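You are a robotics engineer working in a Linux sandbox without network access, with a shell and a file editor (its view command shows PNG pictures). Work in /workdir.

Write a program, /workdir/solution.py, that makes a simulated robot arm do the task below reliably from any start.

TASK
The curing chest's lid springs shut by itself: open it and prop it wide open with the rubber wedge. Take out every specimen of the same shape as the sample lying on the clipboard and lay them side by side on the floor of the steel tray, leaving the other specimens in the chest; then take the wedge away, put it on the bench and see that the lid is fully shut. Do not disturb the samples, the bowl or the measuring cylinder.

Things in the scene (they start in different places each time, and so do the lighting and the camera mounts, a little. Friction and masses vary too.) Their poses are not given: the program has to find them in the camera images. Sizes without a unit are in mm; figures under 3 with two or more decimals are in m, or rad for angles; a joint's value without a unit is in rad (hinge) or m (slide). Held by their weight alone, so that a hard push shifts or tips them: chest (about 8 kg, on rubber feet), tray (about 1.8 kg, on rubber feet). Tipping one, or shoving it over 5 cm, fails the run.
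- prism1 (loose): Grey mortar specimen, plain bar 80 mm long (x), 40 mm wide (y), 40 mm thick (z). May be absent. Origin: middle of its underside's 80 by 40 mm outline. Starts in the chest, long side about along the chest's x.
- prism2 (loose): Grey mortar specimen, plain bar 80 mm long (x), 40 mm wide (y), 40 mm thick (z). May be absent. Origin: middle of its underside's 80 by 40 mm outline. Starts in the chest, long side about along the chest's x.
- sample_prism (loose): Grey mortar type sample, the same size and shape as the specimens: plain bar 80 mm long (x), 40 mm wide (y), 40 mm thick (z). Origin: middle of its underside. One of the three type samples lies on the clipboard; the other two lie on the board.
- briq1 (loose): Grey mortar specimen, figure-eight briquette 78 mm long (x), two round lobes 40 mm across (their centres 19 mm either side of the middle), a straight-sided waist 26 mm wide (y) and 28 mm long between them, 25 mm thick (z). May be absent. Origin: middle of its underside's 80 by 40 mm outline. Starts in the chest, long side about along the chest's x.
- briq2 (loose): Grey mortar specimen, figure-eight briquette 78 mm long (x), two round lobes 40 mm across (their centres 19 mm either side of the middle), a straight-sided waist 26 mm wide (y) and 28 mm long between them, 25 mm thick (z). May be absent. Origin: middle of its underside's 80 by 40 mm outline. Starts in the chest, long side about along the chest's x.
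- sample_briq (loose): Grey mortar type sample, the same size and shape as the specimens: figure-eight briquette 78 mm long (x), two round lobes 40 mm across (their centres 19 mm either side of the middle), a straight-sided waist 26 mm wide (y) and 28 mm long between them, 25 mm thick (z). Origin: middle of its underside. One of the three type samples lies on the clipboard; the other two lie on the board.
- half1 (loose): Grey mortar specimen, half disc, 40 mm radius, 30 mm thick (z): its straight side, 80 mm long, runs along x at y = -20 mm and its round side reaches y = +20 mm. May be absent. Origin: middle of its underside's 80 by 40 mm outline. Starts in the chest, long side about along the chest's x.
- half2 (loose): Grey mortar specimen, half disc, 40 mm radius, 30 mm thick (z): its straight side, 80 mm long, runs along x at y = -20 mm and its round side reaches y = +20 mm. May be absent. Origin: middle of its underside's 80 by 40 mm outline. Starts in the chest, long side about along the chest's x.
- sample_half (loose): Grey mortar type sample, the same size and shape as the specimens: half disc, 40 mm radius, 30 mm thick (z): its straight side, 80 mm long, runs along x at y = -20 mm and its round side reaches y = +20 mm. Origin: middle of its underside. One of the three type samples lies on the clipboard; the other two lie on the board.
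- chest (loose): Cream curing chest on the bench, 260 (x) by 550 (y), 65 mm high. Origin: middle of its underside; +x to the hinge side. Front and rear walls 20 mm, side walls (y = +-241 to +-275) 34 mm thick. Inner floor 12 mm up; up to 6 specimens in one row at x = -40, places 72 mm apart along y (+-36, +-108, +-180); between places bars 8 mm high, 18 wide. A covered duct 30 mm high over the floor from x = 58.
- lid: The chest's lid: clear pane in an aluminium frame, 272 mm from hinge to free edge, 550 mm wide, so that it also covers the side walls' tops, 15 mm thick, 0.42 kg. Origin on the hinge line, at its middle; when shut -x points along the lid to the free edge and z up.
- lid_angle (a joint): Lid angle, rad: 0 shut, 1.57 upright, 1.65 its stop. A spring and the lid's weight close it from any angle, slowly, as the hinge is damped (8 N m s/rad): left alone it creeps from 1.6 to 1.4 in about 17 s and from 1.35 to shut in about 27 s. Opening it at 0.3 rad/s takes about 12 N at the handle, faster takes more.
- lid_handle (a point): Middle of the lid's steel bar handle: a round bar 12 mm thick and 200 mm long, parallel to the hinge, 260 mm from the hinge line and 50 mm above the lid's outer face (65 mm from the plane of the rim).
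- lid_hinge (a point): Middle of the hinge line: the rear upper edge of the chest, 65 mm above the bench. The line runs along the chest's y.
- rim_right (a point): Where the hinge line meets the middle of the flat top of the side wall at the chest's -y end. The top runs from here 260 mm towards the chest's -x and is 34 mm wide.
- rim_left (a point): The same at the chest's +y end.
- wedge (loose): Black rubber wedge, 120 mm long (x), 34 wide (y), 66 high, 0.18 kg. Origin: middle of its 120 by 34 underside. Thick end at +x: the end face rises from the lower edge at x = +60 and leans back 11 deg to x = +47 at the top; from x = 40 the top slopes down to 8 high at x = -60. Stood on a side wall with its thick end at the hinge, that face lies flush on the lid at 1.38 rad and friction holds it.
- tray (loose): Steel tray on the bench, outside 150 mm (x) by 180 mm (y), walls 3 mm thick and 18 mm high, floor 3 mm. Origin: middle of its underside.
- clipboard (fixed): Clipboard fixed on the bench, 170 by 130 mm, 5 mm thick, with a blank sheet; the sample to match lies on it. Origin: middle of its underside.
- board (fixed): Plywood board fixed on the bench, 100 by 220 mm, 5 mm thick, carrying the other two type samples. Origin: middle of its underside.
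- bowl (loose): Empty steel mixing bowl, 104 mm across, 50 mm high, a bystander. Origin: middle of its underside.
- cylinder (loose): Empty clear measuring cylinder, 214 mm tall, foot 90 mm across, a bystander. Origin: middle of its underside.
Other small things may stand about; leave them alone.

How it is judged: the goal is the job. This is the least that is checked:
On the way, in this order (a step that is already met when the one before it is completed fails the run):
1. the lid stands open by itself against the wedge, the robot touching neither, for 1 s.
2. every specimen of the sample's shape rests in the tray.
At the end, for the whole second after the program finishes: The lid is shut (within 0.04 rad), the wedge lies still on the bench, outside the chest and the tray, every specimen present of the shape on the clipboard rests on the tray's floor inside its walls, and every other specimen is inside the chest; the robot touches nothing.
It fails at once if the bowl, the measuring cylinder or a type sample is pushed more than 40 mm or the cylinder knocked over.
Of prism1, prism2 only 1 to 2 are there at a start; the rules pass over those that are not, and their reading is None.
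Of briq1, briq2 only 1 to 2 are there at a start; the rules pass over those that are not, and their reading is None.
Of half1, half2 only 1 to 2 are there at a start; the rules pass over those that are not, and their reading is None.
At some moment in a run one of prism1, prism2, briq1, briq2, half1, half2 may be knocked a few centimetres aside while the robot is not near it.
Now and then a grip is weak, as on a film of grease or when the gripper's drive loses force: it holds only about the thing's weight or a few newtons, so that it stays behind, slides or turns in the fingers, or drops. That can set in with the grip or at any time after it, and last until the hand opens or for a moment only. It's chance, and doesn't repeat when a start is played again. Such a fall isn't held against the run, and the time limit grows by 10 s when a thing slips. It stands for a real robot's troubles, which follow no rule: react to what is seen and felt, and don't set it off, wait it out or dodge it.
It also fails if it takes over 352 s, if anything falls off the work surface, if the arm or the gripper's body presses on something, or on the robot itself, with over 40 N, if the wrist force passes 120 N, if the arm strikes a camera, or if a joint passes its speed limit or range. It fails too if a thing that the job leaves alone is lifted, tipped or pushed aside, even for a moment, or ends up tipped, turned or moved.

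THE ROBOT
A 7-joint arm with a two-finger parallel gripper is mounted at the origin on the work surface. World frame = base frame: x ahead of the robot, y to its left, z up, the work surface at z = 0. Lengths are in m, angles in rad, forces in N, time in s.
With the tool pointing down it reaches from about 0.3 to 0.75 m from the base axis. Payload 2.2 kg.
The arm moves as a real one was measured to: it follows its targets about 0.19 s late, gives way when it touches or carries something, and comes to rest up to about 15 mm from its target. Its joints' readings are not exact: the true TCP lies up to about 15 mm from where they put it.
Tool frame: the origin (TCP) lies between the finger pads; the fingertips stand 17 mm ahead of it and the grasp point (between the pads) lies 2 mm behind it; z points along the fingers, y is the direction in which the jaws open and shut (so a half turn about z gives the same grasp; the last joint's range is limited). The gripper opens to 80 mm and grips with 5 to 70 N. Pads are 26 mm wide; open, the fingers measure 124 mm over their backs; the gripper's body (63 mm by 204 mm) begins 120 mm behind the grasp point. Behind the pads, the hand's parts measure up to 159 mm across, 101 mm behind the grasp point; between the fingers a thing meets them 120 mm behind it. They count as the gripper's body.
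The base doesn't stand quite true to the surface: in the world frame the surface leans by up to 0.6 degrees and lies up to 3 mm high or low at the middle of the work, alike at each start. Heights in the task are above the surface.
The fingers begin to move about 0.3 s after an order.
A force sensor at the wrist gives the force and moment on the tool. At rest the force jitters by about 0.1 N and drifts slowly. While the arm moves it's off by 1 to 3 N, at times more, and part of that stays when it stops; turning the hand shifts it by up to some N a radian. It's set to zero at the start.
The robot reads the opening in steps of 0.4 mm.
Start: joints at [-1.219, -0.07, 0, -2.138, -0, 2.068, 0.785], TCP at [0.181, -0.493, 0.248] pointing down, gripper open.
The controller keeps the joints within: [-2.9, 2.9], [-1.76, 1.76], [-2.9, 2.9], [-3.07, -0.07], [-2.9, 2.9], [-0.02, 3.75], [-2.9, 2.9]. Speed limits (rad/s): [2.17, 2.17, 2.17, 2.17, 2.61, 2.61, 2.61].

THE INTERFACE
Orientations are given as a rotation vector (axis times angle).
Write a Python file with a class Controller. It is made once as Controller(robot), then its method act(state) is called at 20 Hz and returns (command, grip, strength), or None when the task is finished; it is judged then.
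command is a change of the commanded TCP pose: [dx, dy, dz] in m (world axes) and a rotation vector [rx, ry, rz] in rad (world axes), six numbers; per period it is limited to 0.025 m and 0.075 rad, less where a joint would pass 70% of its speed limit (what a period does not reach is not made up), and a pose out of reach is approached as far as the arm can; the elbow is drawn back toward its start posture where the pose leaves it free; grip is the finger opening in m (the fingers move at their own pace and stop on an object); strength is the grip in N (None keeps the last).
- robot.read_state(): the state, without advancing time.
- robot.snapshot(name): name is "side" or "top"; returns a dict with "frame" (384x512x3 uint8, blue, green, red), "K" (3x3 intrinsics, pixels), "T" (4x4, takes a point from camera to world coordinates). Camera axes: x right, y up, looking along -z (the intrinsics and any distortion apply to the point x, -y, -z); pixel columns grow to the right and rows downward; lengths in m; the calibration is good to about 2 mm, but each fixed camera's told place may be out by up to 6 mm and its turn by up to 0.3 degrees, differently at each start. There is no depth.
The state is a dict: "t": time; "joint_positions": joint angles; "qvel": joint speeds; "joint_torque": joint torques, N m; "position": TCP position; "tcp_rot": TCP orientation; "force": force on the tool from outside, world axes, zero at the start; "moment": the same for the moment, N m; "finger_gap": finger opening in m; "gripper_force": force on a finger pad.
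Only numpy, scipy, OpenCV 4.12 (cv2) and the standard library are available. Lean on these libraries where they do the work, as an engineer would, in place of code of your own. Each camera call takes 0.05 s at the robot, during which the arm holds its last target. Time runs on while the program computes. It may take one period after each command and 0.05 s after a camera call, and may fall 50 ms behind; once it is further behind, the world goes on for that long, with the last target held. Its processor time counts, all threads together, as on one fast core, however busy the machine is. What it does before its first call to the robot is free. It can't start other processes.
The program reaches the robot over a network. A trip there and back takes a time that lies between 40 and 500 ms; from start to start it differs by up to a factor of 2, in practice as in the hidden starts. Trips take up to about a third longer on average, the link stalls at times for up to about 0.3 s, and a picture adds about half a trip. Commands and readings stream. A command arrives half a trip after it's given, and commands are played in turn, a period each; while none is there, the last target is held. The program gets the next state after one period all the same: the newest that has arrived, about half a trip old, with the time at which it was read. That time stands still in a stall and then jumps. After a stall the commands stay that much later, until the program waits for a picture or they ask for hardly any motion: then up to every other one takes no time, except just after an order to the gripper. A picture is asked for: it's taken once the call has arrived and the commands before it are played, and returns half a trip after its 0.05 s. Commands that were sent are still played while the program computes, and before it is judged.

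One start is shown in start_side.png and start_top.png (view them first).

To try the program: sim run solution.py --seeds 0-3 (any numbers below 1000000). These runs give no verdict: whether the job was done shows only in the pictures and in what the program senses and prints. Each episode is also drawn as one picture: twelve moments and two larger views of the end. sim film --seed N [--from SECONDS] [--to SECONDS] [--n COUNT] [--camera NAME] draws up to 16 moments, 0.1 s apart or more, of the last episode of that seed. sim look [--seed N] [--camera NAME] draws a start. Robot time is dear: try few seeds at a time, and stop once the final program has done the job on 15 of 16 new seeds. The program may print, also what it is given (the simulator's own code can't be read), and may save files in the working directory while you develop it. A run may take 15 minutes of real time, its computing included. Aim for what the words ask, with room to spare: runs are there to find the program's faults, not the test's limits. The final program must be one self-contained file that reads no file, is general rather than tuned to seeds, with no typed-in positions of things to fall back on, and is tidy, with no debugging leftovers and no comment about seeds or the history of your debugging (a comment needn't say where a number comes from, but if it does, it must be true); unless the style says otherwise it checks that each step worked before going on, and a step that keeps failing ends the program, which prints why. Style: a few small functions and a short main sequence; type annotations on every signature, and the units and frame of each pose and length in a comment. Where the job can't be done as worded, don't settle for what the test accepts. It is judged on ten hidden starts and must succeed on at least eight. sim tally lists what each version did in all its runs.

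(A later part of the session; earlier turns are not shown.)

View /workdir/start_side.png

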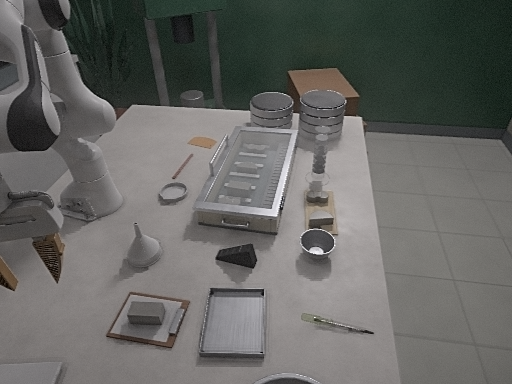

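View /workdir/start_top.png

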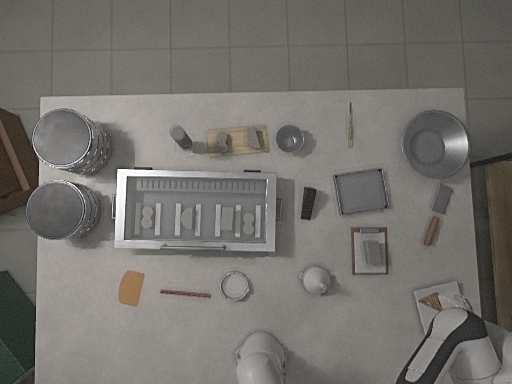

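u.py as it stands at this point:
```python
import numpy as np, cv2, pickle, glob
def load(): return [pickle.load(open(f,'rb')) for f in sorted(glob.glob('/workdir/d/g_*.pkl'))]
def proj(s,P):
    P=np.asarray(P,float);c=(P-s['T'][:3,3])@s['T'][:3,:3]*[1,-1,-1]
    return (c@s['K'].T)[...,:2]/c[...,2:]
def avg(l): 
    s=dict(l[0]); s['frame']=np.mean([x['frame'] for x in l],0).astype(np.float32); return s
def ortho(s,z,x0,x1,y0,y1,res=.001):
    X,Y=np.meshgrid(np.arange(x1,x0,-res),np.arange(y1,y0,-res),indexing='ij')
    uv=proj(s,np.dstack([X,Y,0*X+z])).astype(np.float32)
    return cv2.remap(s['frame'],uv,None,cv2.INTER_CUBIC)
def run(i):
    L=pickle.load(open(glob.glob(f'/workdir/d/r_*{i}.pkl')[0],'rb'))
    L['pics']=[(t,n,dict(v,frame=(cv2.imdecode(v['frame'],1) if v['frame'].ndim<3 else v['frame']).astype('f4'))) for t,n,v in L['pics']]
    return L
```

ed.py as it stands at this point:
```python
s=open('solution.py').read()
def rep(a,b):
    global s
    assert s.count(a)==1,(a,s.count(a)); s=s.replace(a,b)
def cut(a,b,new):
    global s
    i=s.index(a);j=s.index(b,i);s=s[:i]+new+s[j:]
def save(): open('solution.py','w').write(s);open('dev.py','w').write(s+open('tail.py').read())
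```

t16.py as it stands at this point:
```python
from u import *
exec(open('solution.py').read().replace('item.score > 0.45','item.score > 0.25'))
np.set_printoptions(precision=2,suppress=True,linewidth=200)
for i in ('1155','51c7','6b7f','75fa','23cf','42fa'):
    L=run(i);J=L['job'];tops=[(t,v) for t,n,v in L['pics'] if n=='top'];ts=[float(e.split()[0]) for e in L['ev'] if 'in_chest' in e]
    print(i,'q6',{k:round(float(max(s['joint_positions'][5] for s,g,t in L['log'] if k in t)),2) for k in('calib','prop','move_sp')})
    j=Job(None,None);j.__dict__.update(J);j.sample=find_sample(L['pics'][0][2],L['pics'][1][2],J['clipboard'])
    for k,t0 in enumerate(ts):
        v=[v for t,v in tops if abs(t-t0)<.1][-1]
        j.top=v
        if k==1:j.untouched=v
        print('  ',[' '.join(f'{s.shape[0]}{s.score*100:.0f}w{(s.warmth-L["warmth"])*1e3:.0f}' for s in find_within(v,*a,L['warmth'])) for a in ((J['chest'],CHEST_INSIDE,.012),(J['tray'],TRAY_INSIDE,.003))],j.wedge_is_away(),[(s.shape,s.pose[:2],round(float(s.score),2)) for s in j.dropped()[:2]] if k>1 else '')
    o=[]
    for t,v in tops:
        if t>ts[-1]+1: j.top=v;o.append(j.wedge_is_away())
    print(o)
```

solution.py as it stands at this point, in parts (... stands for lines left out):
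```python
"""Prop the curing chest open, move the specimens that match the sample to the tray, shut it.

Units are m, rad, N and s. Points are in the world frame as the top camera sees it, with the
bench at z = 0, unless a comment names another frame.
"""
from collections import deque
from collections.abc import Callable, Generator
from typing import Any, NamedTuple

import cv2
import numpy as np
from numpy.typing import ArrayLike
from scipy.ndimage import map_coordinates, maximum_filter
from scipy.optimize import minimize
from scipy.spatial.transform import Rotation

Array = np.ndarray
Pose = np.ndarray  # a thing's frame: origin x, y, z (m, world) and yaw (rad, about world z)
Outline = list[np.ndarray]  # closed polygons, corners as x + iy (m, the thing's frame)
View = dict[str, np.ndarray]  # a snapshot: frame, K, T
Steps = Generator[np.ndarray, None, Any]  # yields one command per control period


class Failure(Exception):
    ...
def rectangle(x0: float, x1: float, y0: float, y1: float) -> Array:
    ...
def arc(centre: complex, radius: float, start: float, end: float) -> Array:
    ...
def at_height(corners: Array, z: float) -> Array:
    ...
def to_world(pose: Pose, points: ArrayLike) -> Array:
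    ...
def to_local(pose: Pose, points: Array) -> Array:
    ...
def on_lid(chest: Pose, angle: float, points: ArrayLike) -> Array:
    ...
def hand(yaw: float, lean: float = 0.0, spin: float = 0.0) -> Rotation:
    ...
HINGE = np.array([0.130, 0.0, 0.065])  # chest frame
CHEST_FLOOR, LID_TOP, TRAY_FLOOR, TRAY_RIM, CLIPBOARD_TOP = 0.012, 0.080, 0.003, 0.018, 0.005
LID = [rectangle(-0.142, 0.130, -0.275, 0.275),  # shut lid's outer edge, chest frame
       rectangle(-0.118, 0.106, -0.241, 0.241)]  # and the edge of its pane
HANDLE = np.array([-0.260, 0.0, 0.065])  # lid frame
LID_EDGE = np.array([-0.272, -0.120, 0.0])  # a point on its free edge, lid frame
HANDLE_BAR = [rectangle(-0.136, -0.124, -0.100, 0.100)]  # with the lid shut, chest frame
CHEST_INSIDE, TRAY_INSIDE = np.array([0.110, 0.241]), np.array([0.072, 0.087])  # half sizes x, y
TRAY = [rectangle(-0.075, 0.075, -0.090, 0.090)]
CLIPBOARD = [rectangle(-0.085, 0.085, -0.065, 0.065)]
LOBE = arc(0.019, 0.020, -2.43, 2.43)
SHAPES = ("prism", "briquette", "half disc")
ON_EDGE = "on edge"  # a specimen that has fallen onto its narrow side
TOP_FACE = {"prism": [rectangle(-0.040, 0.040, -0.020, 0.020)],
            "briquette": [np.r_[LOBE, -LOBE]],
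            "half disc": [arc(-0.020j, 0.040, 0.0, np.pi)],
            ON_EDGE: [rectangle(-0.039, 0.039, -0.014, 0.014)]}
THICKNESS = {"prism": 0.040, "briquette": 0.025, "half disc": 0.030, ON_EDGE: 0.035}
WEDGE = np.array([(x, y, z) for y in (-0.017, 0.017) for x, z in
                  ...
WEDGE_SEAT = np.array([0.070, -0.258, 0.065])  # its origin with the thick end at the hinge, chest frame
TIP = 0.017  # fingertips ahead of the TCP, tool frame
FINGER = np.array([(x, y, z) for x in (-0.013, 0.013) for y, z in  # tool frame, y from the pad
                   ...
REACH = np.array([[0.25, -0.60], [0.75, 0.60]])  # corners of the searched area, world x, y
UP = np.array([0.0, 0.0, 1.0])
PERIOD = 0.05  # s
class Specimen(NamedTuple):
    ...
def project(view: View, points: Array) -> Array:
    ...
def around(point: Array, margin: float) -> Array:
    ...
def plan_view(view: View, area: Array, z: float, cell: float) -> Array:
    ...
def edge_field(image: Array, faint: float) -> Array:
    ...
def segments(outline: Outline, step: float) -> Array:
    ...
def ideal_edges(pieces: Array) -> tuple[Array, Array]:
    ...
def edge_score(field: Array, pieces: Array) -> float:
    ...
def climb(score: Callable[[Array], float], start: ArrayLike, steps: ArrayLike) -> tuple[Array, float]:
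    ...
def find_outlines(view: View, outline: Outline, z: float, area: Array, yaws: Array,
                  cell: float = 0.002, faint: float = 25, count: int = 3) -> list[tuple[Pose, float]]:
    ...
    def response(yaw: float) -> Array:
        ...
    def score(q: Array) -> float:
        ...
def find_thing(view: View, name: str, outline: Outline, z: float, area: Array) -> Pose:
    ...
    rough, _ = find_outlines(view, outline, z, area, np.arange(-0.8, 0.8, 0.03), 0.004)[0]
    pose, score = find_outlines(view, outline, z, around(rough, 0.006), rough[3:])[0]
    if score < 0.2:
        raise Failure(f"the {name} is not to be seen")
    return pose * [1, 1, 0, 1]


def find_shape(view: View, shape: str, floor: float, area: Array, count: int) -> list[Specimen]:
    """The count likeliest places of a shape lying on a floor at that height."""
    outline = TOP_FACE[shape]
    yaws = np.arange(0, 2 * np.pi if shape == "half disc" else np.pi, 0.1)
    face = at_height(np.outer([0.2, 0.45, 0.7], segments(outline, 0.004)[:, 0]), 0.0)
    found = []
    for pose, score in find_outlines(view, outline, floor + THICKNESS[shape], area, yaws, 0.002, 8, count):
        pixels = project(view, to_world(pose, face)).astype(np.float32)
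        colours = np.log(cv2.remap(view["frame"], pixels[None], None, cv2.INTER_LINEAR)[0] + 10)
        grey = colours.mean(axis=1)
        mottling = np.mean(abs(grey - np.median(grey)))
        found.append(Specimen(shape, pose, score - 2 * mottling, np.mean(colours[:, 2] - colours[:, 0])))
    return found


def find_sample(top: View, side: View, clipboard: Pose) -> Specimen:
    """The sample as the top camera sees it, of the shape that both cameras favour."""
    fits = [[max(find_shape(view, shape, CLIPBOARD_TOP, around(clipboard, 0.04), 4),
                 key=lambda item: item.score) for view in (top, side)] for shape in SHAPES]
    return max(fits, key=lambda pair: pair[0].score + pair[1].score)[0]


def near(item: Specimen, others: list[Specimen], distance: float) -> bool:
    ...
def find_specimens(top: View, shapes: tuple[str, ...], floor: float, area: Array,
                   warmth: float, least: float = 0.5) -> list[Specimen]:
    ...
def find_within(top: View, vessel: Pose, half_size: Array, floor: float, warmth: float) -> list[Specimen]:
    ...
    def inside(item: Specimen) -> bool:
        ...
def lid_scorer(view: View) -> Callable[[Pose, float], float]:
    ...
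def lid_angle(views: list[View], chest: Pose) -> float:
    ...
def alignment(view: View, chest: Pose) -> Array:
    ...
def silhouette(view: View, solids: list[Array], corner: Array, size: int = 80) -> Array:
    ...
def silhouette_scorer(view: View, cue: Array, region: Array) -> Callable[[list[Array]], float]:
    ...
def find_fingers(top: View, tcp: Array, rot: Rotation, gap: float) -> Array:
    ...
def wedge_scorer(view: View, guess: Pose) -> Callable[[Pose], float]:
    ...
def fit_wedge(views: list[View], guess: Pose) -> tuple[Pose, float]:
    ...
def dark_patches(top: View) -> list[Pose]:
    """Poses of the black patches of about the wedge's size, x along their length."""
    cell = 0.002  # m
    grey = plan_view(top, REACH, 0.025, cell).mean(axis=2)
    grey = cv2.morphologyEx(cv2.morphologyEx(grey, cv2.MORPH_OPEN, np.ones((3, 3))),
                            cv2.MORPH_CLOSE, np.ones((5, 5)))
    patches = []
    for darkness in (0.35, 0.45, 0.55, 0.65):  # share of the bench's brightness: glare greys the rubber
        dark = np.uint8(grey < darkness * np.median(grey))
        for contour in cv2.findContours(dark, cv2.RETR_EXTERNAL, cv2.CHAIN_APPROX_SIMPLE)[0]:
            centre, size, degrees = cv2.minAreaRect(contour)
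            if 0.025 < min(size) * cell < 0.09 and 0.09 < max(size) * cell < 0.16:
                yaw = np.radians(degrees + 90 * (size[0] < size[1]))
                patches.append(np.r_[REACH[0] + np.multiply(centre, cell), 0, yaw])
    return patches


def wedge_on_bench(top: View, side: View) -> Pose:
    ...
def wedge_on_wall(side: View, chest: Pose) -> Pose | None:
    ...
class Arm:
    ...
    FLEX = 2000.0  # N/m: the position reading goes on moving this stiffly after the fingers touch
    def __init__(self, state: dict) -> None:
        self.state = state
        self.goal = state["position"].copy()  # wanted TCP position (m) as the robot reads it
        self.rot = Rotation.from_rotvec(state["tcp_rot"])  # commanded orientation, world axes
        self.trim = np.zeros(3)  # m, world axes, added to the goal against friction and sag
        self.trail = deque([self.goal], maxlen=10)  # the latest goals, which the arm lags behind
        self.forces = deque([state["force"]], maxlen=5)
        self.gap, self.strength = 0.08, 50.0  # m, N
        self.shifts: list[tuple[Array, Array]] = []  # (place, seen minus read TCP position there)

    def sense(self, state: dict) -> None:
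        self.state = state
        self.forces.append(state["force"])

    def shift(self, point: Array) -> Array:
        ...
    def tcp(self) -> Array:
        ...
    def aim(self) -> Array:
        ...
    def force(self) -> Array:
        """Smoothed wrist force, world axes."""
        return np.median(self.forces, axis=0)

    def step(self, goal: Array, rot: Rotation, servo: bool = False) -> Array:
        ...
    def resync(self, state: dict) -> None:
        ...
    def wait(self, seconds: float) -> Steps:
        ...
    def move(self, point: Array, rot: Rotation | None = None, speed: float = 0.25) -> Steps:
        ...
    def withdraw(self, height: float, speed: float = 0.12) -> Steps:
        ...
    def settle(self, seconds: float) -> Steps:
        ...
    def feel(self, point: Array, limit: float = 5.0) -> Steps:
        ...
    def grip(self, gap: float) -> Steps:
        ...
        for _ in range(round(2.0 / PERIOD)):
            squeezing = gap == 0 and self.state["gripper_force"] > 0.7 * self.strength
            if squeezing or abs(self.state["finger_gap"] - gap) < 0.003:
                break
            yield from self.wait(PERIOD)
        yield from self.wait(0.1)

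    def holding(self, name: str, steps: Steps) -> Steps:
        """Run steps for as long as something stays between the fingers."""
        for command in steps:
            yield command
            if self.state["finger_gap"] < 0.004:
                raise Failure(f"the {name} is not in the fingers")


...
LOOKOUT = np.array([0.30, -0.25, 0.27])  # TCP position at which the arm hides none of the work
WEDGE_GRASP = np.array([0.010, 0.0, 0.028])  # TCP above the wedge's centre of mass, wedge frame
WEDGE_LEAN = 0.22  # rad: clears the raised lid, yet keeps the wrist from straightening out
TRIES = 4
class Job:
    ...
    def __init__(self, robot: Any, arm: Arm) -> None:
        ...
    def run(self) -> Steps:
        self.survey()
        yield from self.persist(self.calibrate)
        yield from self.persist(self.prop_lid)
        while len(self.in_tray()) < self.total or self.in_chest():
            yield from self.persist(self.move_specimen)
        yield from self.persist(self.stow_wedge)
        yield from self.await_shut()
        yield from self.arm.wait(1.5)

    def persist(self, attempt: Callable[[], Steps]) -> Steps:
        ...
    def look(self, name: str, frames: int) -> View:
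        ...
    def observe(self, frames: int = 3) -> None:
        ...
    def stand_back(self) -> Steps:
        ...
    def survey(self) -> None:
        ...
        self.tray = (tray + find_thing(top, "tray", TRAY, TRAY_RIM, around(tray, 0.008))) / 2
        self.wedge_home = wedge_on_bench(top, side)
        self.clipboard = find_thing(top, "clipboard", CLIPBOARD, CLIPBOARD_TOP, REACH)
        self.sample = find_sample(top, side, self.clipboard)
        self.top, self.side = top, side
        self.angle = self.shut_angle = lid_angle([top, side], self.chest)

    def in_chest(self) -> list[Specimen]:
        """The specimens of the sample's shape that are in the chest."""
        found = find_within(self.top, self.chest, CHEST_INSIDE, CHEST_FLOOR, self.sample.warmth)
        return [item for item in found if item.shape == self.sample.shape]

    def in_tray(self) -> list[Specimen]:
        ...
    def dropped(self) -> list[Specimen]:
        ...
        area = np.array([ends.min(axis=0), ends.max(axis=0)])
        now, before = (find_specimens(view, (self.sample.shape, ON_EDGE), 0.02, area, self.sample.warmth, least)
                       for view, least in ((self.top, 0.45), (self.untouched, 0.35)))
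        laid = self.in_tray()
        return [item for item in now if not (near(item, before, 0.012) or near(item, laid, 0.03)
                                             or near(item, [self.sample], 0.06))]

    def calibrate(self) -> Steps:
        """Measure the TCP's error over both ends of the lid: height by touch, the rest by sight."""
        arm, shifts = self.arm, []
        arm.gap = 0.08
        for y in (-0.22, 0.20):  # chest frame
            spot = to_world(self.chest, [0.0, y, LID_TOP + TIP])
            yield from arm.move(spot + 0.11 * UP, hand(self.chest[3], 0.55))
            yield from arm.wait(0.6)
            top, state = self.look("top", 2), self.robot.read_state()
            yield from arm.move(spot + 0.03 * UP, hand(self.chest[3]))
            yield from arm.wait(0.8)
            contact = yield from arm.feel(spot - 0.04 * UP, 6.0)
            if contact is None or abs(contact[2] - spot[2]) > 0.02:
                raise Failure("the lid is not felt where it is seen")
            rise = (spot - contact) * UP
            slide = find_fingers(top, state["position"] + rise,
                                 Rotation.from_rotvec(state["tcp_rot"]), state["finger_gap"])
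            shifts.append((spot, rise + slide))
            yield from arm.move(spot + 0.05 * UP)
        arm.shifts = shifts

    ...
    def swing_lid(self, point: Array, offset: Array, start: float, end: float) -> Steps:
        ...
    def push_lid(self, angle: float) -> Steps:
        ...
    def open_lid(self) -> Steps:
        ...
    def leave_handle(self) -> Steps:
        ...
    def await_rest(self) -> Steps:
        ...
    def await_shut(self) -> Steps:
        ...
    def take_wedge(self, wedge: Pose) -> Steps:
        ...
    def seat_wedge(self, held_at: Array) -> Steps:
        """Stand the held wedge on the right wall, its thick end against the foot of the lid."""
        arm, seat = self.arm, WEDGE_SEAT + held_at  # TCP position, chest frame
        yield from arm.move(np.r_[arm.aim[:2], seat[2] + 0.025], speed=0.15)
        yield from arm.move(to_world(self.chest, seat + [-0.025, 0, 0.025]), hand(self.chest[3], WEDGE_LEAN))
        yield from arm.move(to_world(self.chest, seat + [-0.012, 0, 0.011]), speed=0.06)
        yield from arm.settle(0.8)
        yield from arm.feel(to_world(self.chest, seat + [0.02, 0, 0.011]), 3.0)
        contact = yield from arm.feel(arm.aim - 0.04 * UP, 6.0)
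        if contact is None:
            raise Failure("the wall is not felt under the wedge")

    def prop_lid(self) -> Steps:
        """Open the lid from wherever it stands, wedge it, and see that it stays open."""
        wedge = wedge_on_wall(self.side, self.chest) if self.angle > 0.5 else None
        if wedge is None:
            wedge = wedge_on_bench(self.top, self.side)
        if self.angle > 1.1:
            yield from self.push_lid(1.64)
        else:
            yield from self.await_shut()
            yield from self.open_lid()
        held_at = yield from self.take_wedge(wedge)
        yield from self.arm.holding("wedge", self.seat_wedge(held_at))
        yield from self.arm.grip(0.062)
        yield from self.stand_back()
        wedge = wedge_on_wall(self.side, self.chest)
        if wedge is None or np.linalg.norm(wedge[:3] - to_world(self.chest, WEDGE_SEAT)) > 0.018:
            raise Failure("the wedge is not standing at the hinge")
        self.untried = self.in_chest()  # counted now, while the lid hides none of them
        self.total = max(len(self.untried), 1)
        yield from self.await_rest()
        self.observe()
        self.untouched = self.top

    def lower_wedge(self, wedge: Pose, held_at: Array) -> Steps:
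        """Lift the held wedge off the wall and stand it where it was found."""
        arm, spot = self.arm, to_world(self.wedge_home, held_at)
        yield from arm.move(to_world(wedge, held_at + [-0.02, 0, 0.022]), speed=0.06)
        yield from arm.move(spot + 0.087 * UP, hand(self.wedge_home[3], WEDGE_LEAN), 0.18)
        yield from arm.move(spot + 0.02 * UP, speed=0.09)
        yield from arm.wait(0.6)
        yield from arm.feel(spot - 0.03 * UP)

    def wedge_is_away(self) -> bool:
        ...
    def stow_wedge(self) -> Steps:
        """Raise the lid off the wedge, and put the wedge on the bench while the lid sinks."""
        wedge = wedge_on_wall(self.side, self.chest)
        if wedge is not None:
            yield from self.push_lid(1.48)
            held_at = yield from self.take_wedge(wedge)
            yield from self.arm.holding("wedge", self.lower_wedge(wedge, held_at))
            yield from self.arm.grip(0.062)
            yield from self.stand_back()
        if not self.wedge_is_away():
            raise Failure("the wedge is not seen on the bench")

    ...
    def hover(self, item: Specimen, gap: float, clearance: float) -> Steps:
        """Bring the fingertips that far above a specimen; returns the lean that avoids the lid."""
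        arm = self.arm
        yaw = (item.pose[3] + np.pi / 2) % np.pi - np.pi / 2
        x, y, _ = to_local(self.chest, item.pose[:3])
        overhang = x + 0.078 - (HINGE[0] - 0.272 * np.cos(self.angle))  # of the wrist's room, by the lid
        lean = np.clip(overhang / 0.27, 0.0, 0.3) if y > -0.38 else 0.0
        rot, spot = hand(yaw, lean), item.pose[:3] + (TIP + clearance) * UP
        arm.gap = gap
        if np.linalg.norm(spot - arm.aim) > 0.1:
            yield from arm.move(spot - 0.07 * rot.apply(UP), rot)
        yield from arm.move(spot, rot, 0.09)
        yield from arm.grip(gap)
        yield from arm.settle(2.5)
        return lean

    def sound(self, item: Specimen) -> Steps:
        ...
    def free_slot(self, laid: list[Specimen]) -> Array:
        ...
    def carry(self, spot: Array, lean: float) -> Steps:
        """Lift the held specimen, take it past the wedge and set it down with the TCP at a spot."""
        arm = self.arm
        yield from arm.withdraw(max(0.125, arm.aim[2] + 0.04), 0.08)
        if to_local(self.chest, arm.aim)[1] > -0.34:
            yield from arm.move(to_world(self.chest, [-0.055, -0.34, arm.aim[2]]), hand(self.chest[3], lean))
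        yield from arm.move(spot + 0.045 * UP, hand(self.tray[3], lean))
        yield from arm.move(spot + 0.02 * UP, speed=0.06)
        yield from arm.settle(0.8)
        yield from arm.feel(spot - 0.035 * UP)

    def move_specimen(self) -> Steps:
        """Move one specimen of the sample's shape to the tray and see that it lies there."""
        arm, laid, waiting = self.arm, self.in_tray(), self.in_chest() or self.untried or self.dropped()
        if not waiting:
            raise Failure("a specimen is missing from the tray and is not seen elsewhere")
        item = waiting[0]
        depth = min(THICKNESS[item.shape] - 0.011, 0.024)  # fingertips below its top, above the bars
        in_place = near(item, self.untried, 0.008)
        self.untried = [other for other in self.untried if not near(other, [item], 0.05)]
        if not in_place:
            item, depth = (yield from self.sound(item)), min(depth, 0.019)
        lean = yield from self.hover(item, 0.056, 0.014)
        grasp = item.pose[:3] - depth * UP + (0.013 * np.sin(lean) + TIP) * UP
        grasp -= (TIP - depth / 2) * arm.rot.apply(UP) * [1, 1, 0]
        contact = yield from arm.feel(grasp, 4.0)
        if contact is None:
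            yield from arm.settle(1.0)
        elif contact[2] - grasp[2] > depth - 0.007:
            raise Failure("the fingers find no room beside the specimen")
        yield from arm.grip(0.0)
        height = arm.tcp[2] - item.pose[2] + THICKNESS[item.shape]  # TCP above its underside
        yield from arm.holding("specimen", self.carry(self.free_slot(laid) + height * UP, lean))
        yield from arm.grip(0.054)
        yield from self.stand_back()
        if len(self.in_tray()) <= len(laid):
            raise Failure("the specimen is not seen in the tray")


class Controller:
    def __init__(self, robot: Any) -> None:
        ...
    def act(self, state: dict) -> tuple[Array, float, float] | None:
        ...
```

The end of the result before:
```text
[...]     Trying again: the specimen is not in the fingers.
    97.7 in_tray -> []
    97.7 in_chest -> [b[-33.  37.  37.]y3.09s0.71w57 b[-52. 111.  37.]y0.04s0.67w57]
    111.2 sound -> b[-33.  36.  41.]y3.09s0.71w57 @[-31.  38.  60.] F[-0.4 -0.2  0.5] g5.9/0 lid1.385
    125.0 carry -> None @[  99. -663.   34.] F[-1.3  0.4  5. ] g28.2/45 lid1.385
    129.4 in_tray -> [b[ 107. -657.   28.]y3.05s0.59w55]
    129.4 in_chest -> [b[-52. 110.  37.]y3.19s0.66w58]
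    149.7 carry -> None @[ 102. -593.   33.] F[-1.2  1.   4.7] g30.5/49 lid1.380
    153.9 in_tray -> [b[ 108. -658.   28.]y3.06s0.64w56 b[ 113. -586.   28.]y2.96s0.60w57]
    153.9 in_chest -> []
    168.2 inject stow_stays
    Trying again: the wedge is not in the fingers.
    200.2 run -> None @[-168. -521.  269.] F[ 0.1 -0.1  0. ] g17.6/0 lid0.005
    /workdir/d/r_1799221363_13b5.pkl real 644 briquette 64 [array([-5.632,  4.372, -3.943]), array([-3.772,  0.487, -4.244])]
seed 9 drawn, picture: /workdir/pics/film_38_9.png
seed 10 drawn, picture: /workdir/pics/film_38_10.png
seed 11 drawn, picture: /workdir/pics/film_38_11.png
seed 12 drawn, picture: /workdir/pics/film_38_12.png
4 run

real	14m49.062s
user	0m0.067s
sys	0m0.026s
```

```bash
cd /workdir; cat > t17.py <<'E'
from u import *; from solution import *
np.set_printoptions(precision=1,suppress=True,linewidth=200)
T=[]
for i,key,t1,ts in (('d9ad','carry',125,(150,250)),('6701','seat_w',62,(62,155)),('13b5','lower_w',200,(98,200)),('c0ce','carry',0,(135,155,177,200))):
    L=run(i);ch=L['job']['chest'];print(i)
    k=[n for n,(s,g,tag) in enumerate(L['log']) if key in tag and s['t']<t1]
    if k:
      for s,g,tag in L['log'][k[0]-12:k[-1]+3:3]:print(round(s['t'],2),(to_local(ch,s['position'])*1e3).round(),s['force'],round(s['finger_gap']*1e3,1),round(s['gripper_force'],1))
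    print('q6',max(s['joint_positions'][5] for s,g,t in L['log']),'push',max(np.linalg.norm(s['force']) for s,g,t in L['log'] if 'push_lid' in t), 'maxF',max((np.linalg.norm(s['force']),s['t'],t) for s,g,t in L['log']))
    for t0 in ts:
        v=[v for t,n,v in L['pics'] if n=='top' and t<t0][-1];T.append(ortho(v,.03,.33,.68,-.48,.22)[:350,:700])
cv2.imwrite('a.png',cv2.convertScaleAbs(np.vstack([np.hstack(T[i:i+2]) for i in range(0,10,2)]),alpha=1.4))
E
python3 t17.py
```

View /workdir/a.png

```text
d9ad
115.38 [-30. -43.  49.] [-1.1 -0.  -0.3] 55.9 0.0
115.53 [-30. -43.  47.] [-0.8  0.5 -0.3] 55.9 0.0
115.67 [-30. -43.  47.] [-0.8  0.4  0.2] 54.3 0.0
115.83 [-30. -43.  47.] [-0.7 -1.   0.2] 41.1 0.6
115.97 [-30. -43.  47.] [-0.8  0.4  0.3] 37.5 50.0
116.12 [-30. -43.  47.] [-0.8  0.4  0.4] 39.1 16.1
116.27 [-30. -43.  47.] [-0.8  0.5  0.1] 39.1 15.7
116.42 [-30. -43.  47.] [-0.8  0.2  0.5] 39.1 15.7
116.58 [-30. -43.  47.] [-0.8  0.2  0.4] 39.1 15.7
116.72 [-30. -43.  48.] [-1.2 -0.1 -2.1] 39.1 15.7
116.87 [-27. -42.  53.] [-2.   0.  -2.5] 38.7 15.7
117.03 [-26. -42.  66.] [-0.8 -0.  -0.8] 37.5 15.7
117.17 [-26. -41.  83.] [ 0.9  0.4 -0.3] 17.6 0.0
117.33 [-27. -42. 100.] [-0.5 -0.  -0.1] 0.8 0.0
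q6 2.9661582998279132 push 10.646527881581042 maxF (np.float64(16.825023227114144), 38.8917, 'persist/prop_lid/open_lid/swing_lid')
6701
52.35 [  85. -401.   31.] [ 0.2 -0.1  0.3] 62.2 0.0
52.51 [  85. -401.   31.] [ 0.   0.3 -0. ] 62.2 0.0
52.66 [  85. -401.   31.] [0.3 0.3 0.1] 52.0 0.0
52.81 [  85. -401.   31.] [ 0.3 -0.4 -0. ] 37.1 0.1
52.95 [  85. -402.   31.] [-1.1  0.6  3.1] 32.1 49.8
53.06 [  85. -402.   31.] [-0.4 -0.2  0.7] 33.6 8.8
53.25 [  85. -402.   31.] [ 0.1 -0.2  0.3] 33.6 4.6
53.41 [  85. -402.   31.] [0.1 0.3 0.4] 33.6 4.6
53.55 [  87. -402.   34.] [-1.4  0.8 -1.4] 33.6 4.6
53.58 [  88. -403.   36.] [-0.9  0.6 -1.3] 33.6 4.6
53.86 [  94. -402.   75.] [-1.1  1.2  0.2] 31.7 4.6
54.01 [  95. -402.   92.] [0.4 0.2 0.6] 5.9 0.0
q6 2.937047825129627 push 8.64161004722083 maxF (np.float64(17.50342803266534), 80.6583, 'persist/prop_lid/grip')
13b5
167.59 [  83. -263.   97.] [0.  0.  0.1] 62.2 0.0
167.74 [  82. -263.   97.] [ 0.2 -0.4 -0.2] 61.8 0.0
167.89 [  83. -263.   97.] [ 0.2 -0.2  0.2] 49.7 0.0
168.04 [  83. -263.   97.] [-0.1 -0.2  0. ] 34.8 0.0
168.18 [  83. -263.   97.] [ 0.1 -0.2  0.4] 31.7 50.0
168.34 [  83. -263.   97.] [-0.1 -0.1  0.4] 31.7 50.0
168.43 [  83. -263.   97.] [-0.2 -0.2  0.6] 31.7 50.0
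168.64 [  82. -263.   97.] [ 0.1 -0.3  1. ] 31.7 50.0
168.79 [  82. -263.   97.] [ 0.5 -0.3  0.1] 40.3 0.0
168.94 [  80. -263.   99.] [-0.5  0.1  0. ] 43.4 0.0
169.07 [  77. -263.  105.] [-0.4 -0.3 -0.7] 43.8 0.0
169.24 [  73. -263.  111.] [ 0.2 -0.1  0.2] 43.8 0.0
169.39 [  71. -265.  112.] [-0.4  0.2 -0.7] 43.8 0.0
169.54 [  70. -276.  112.] [-0.2  3.2  0.4] 43.8 1.1
169.69 [  71. -298.  114.] [-1.3  3.1  3.6] 43.8 1.0
169.81 [  70. -326.  115.] [-2.7  0.6  0.1] 36.8 0.0
169.99 [  65. -374.  115.] [-0.4 -1.1  1.1] 18.8 0.0
170.12 [  60. -400.  115.] [-1.  -1.4  0.2] 5.5 0.0
q6 2.9532586243892593 push 6.580135327060202 maxF (np.float64(16.19830542803354), 58.5167, 'persist/prop_lid/grip')
c0ce
q6 2.9751246190552894 push 10.136898357534257 maxF (np.float64(34.48093035683464), 195.725, 'persist/move_specimen/carry')
```

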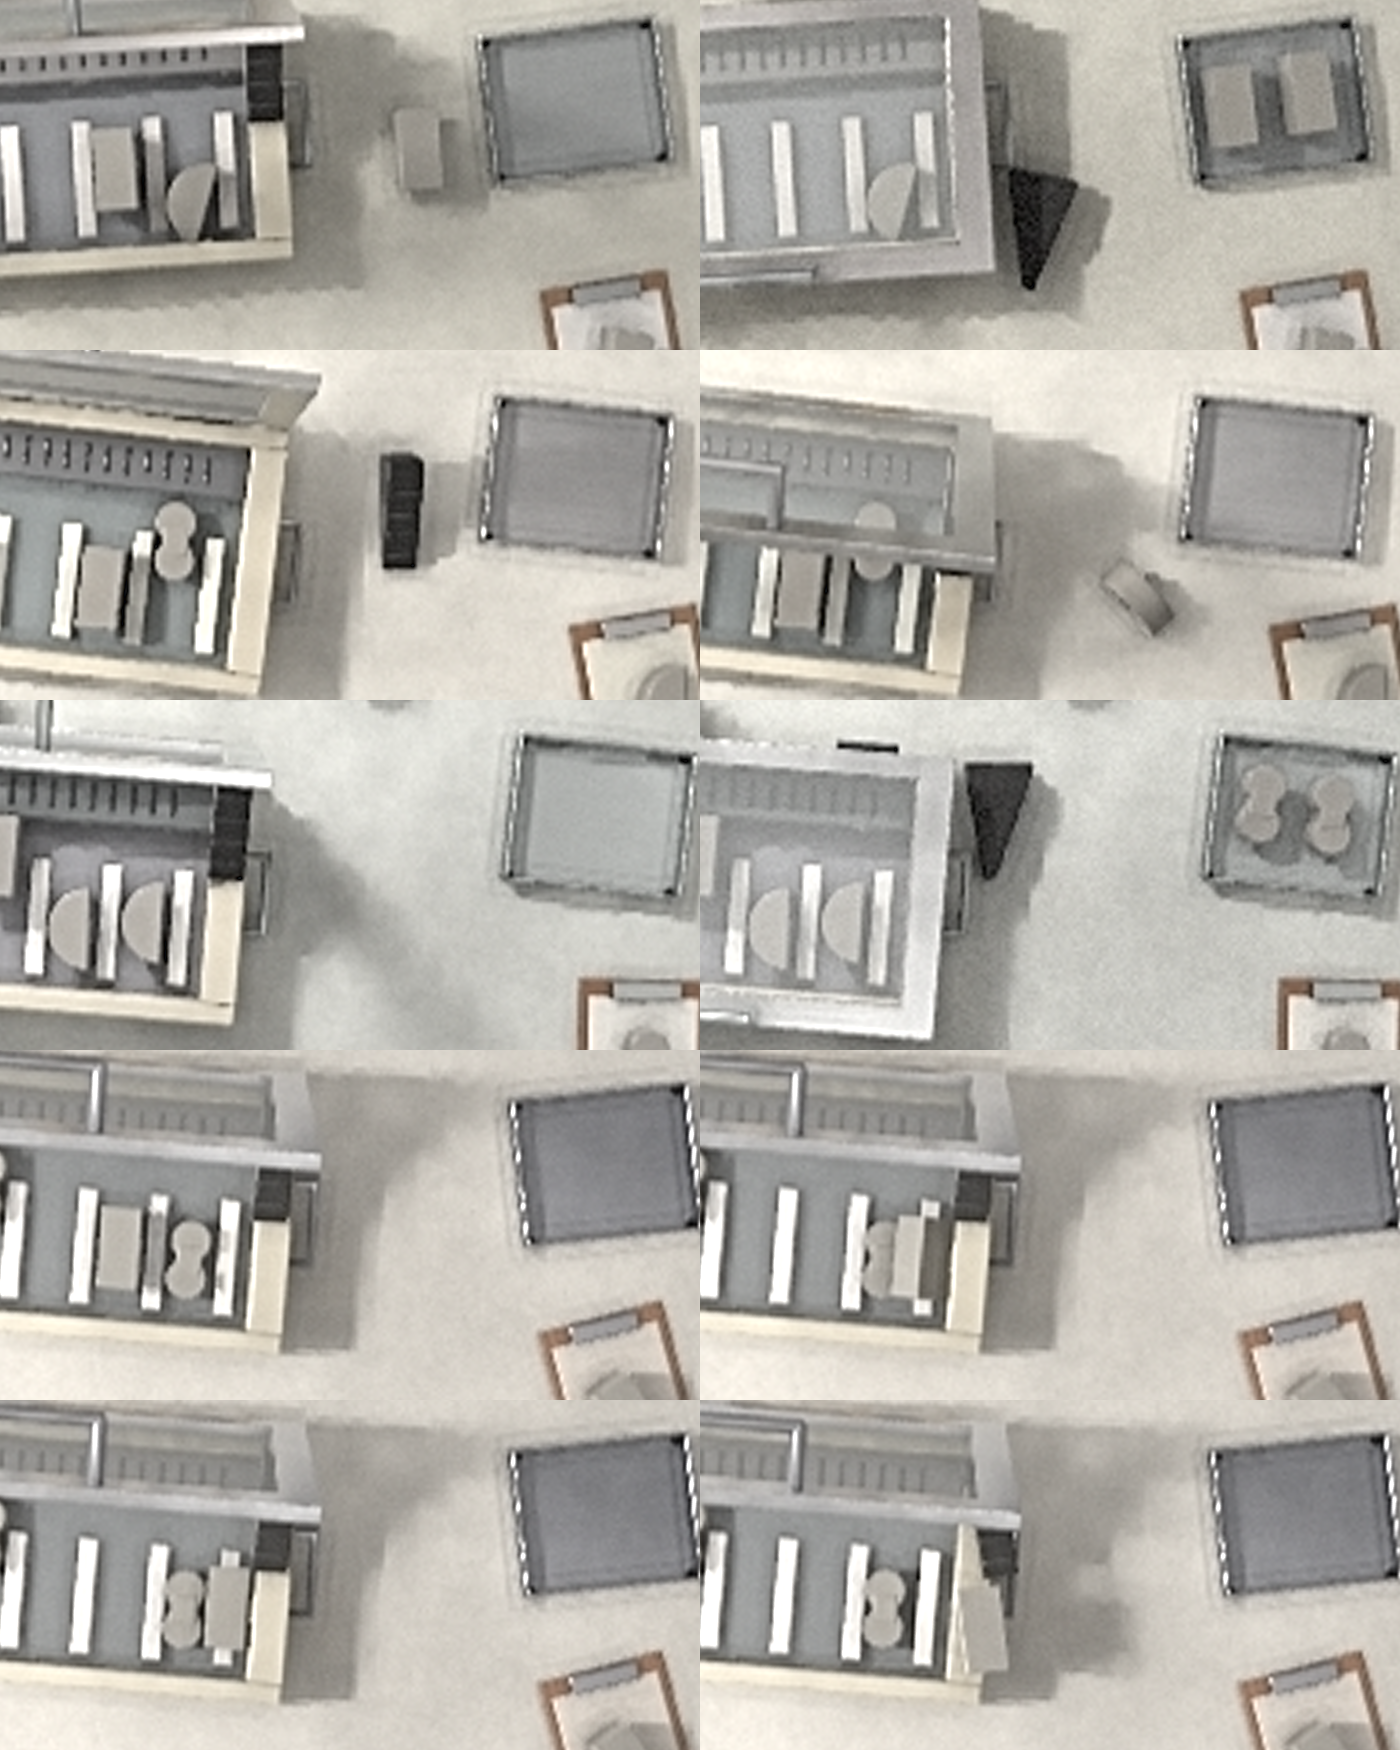

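```bash
cd /workdir; python3 - <<'E'
from ed import *
rep('from typing import','from itertools import chain\nfrom typing import')
rep('''Array = np.ndarray
''','''cv2.setNumThreads(1)

Array = np.ndarray
''')
cut('def find_shape','def find_sample','''def face_colours(view: View, shape: str, pose: Pose) -> Array:
    """Log blue, green and red at points spread over a specimen's top face."""
    face = at_height(np.outer([0.2, 0.45, 0.7], segments(TOP_FACE[shape], 0.004)[:, 0]), 0.0)
    pixels = project(view, to_world(pose, face)).astype(np.float32)
    return np.log(cv2.remap(view["frame"], pixels[None], None, cv2.INTER_LINEAR)[0] + 10)


def find_shape(view: View, shape: str, floor: float, area: Array) -> list[Specimen]:
    """The likeliest places in an area of a shape lying on a floor at that height."""
    yaws = np.arange(0, 2 * np.pi if shape == "half disc" else np.pi, 0.1)
    count = min(4 + int(300 * np.prod(area[1] - area[0])), 50)
    found = []
    for pose, score in find_outlines(view, TOP_FACE[shape], floor + THICKNESS[shape], area, yaws,
                                     faint=8, count=count):
        colours = face_colours(view, shape, pose)
        grey = colours.mean(axis=1)
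        mottling = np.mean(abs(grey - np.median(grey)))
        found.append(Specimen(shape, pose, score - 2 * mottling, np.mean(colours[:, 2] - colours[:, 0])))
    return found


''')
rep('around(clipboard, 0.04), 4),','around(clipboard, 0.04)),')
rep('''            centre, size, degrees = cv2.minAreaRect(contour)
            if 0.025 < min(size) * cell < 0.09 and 0.09 < max(size) * cell < 0.16:
                yaw = np.radians(degrees + 90 * (size[0] < size[1]))
                patches.append(np.r_[REACH[0] + np.multiply(centre, cell), 0, yaw])
''','''            centre, size, degrees = cv2.minAreaRect(contour)
            place = REACH[0] + np.multiply(centre, cell)
            if (0.025 < min(size) * cell < 0.09 and 0.09 < max(size) * cell < 0.16
                    and all(np.linalg.norm(place - patch[:2]) > 0.01 for patch in patches)):
                patches.append(np.r_[place, 0, np.radians(degrees + 90 * (size[0] < size[1]))])
''')
rep('''        self.forces = deque([state["force"]], maxlen=5)
''','''        self.recent = deque([state], maxlen=5)
''')
rep('self.forces.append(state["force"])','self.recent.append(state)')
rep('np.median(self.forces, axis=0)','np.median([state["force"] for state in self.recent], axis=0)')
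rep('''    def holding(self''','''    def lift(self, name: str, steps: Steps) -> Steps:
        """Run steps that lift a thing; if the grip fades meanwhile, put the thing back."""
        origin = self.aim
        for command in chain(steps, self.wait(0.2)):
            yield command
            if max(state["gripper_force"] for state in self.recent) < 0.5 * self.strength:
                if self.state["finger_gap"] > 0.02:
                    yield from self.move(self.tcp)
                    yield from self.feel(origin)
                raise Failure(f"the grip on the {name} gave way")

    def holding(self''')
cut('    def in_chest','    def calibrate','''    def chest_contents(self) -> list[Specimen]:
        return find_within(self.top, self.chest, CHEST_INSIDE, CHEST_FLOOR, self.sample.warmth)

    def in_chest(self) -> list[Specimen]:
        """The specimens of the sample's shape that are in the chest."""
        return [item for item in self.chest_contents() if item.shape == self.sample.shape]

    def in_tray(self) -> list[Specimen]:
        return find_within(self.top, self.tray, TRAY_INSIDE, TRAY_FLOOR, self.sample.warmth)

    def dropped(self) -> list[Specimen]:
        """Specimens that have turned up along the way from the chest to the tray."""
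        def is_new(item: Specimen) -> bool:
            now, before = (face_colours(view, item.shape, item.pose) for view in (self.top, self.untouched))
            return np.mean(abs(now - before)) > 0.07

        ends = np.vstack([to_world(self.chest, [[-0.2, 0.24, 0], [0.1, 0.24, 0]])[:, :2], around(self.tray, 0.1)])
        area = np.array([ends.min(axis=0), ends.max(axis=0)])
        found = find_specimens(self.top, (self.sample.shape, ON_EDGE), 0.02, area, self.sample.warmth, 0.25)
        known = self.in_tray() + [item for item in self.chest_contents() if item.score > 0.58]
        return [item for item in found if is_new(item) and not near(item, known, 0.02)
                and not near(item, [self.sample], 0.06)]

''')
rep('''        self.untried = self.in_chest()  # counted now, while the lid hides none of them
        self.total = max(len(self.untried), 1)
''','''        self.wanted = self.in_chest()  # counted now, while the lid hides none of them
''')
rep('''        self.untouched = self.top
''','''        self.untouched, self.rest_angle = self.top, self.angle
''')
rep('np.cos(self.angle))','np.cos(self.rest_angle))')
rep('< self.total','< max(len(self.wanted), 1)')
rep('self.in_chest() or self.untried or self.dropped()','self.in_chest() or self.dropped()')
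rep('''        if not waiting:
''','''        if not waiting:
            yield from self.push_lid(1.6)  # it may be hidden under the lid's edge
''')
cut('        in_place = near','            item, depth =','        if not near(item, self.wanted, 0.008):\n')
rep('min(depth, 0.019)','min(depth + 0.002, 0.021)')
rep('''        yield from arm.move(np.r_[arm.aim[:2], seat[2] + 0.025], speed=0.15)
''','')
rep('''        yield from self.arm.holding("wedge", self.seat''','''        yield from self.arm.lift("wedge", self.arm.withdraw(WEDGE_SEAT[2] + held_at[2] + 0.025))
        yield from self.arm.holding("wedge", self.seat''')
rep('''        yield from arm.move(to_world(wedge, held_at + [-0.02, 0, 0.022]), speed=0.06)
''','')
rep('''            yield from self.arm.holding("wedge", self.lower_wedge(wedge, held_at))''','''            yield from self.arm.lift("wedge", self.arm.withdraw(self.arm.aim[2] + 0.025, 0.06))
            yield from self.arm.holding("wedge", self.lower_wedge(held_at))''')
rep('lower_wedge(self, wedge: Pose, held_at','lower_wedge(self, held_at');rep('Lift the held wedge off the wall and stand it where it was found','Stand the held wedge on the bench where it was found')
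rep('''        yield from arm.withdraw(max(0.125, arm.aim[2] + 0.04), 0.08)
''','')
rep('Lift the held specimen, take it past','Take the held specimen past')
rep('''        yield from arm.holding("specimen"''','''        yield from arm.lift("specimen", arm.withdraw(max(0.125, arm.aim[2] + 0.04), 0.08))
        yield from arm.holding("specimen"''')
rep('arm.withdraw(max(0.125, arm.aim[2] + 0.04), 0.08)','arm.withdraw(max(0.097 + height, arm.aim[2] + 0.06), 0.08)')
save()
E
cat > t18.py <<'E'
from u import *; from solution import *; import time
np.set_printoptions(precision=3,suppress=True,linewidth=200)
for i in ('d9ad','6701','c0ce','13b5','1155','51c7','6b7f','75fa','23cf','42fa'):
    L=run(i);J=L['job'];tops=[(t,v) for t,n,v in L['pics'] if n=='top'];ts=[float(e.split()[0]) for e in L['ev'] if 'in_chest' in e]
    j=Job(None,None);j.__dict__.update(J);j.sample=find_sample(L['pics'][0][2],L['pics'][1][2],J['clipboard']);print(i,j.sample.shape)
    for k,t0 in enumerate(ts):
        j.top=v=[v for t,v in tops if abs(t-t0)<.1][-1];t=time.time()
        if k==1:j.untouched=v
        print('  ',t0,[' '.join(f'{s.shape[0]}{s.score*100:.0f}' for s in a) for a in (j.chest_contents(),j.in_tray())],round(time.time()-t,1),[(s.shape,s.pose,round(float(s.score),2)) for s in j.dropped()] if k>1 else '')
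E
python3 t18.py
```

```text
d9ad prism
Traceback (most recent call last):
  File "/workdir/t18.py", line 9, in <module>
    print('  ',t0,[' '.join(f'{s.shape[0]}{s.score*100:.0f}' for s in a) for a in (j.chest_contents(),j.in_tray())],round(time.time()-t,1),[(s.shape,s.pose,round(float(s.score),2)) for s in j.dropped()] if k>1 else '')
                                                                                   ~~~~~~~~~~~~~~~~^^
  File "/workdir/solution.py", line 578, in chest_contents
    return find_within(self.top, self.chest, CHEST_INSIDE, CHEST_FLOOR, self.sample.warmth)
  File "/workdir/solution.py", line 257, in find_within
    return [item for item in find_specimens(top, SHAPES, floor, area, warmth) if inside(item)]
                             ~~~~~~~~~~~~~~^^^^^^^^^^^^^^^^^^^^^^^^^^^^^^^^^^
  File "/workdir/solution.py", line 240, in find_specimens
    candidates = [item for shape in shapes for item in find_shape(top, shape, floor, area, 40)]
                                                       ~~~~~~~~~~^^^^^^^^^^^^^^^^^^^^^^^^^^^^^
TypeError: find_shape() takes 4 positional arguments but 5 were given
```

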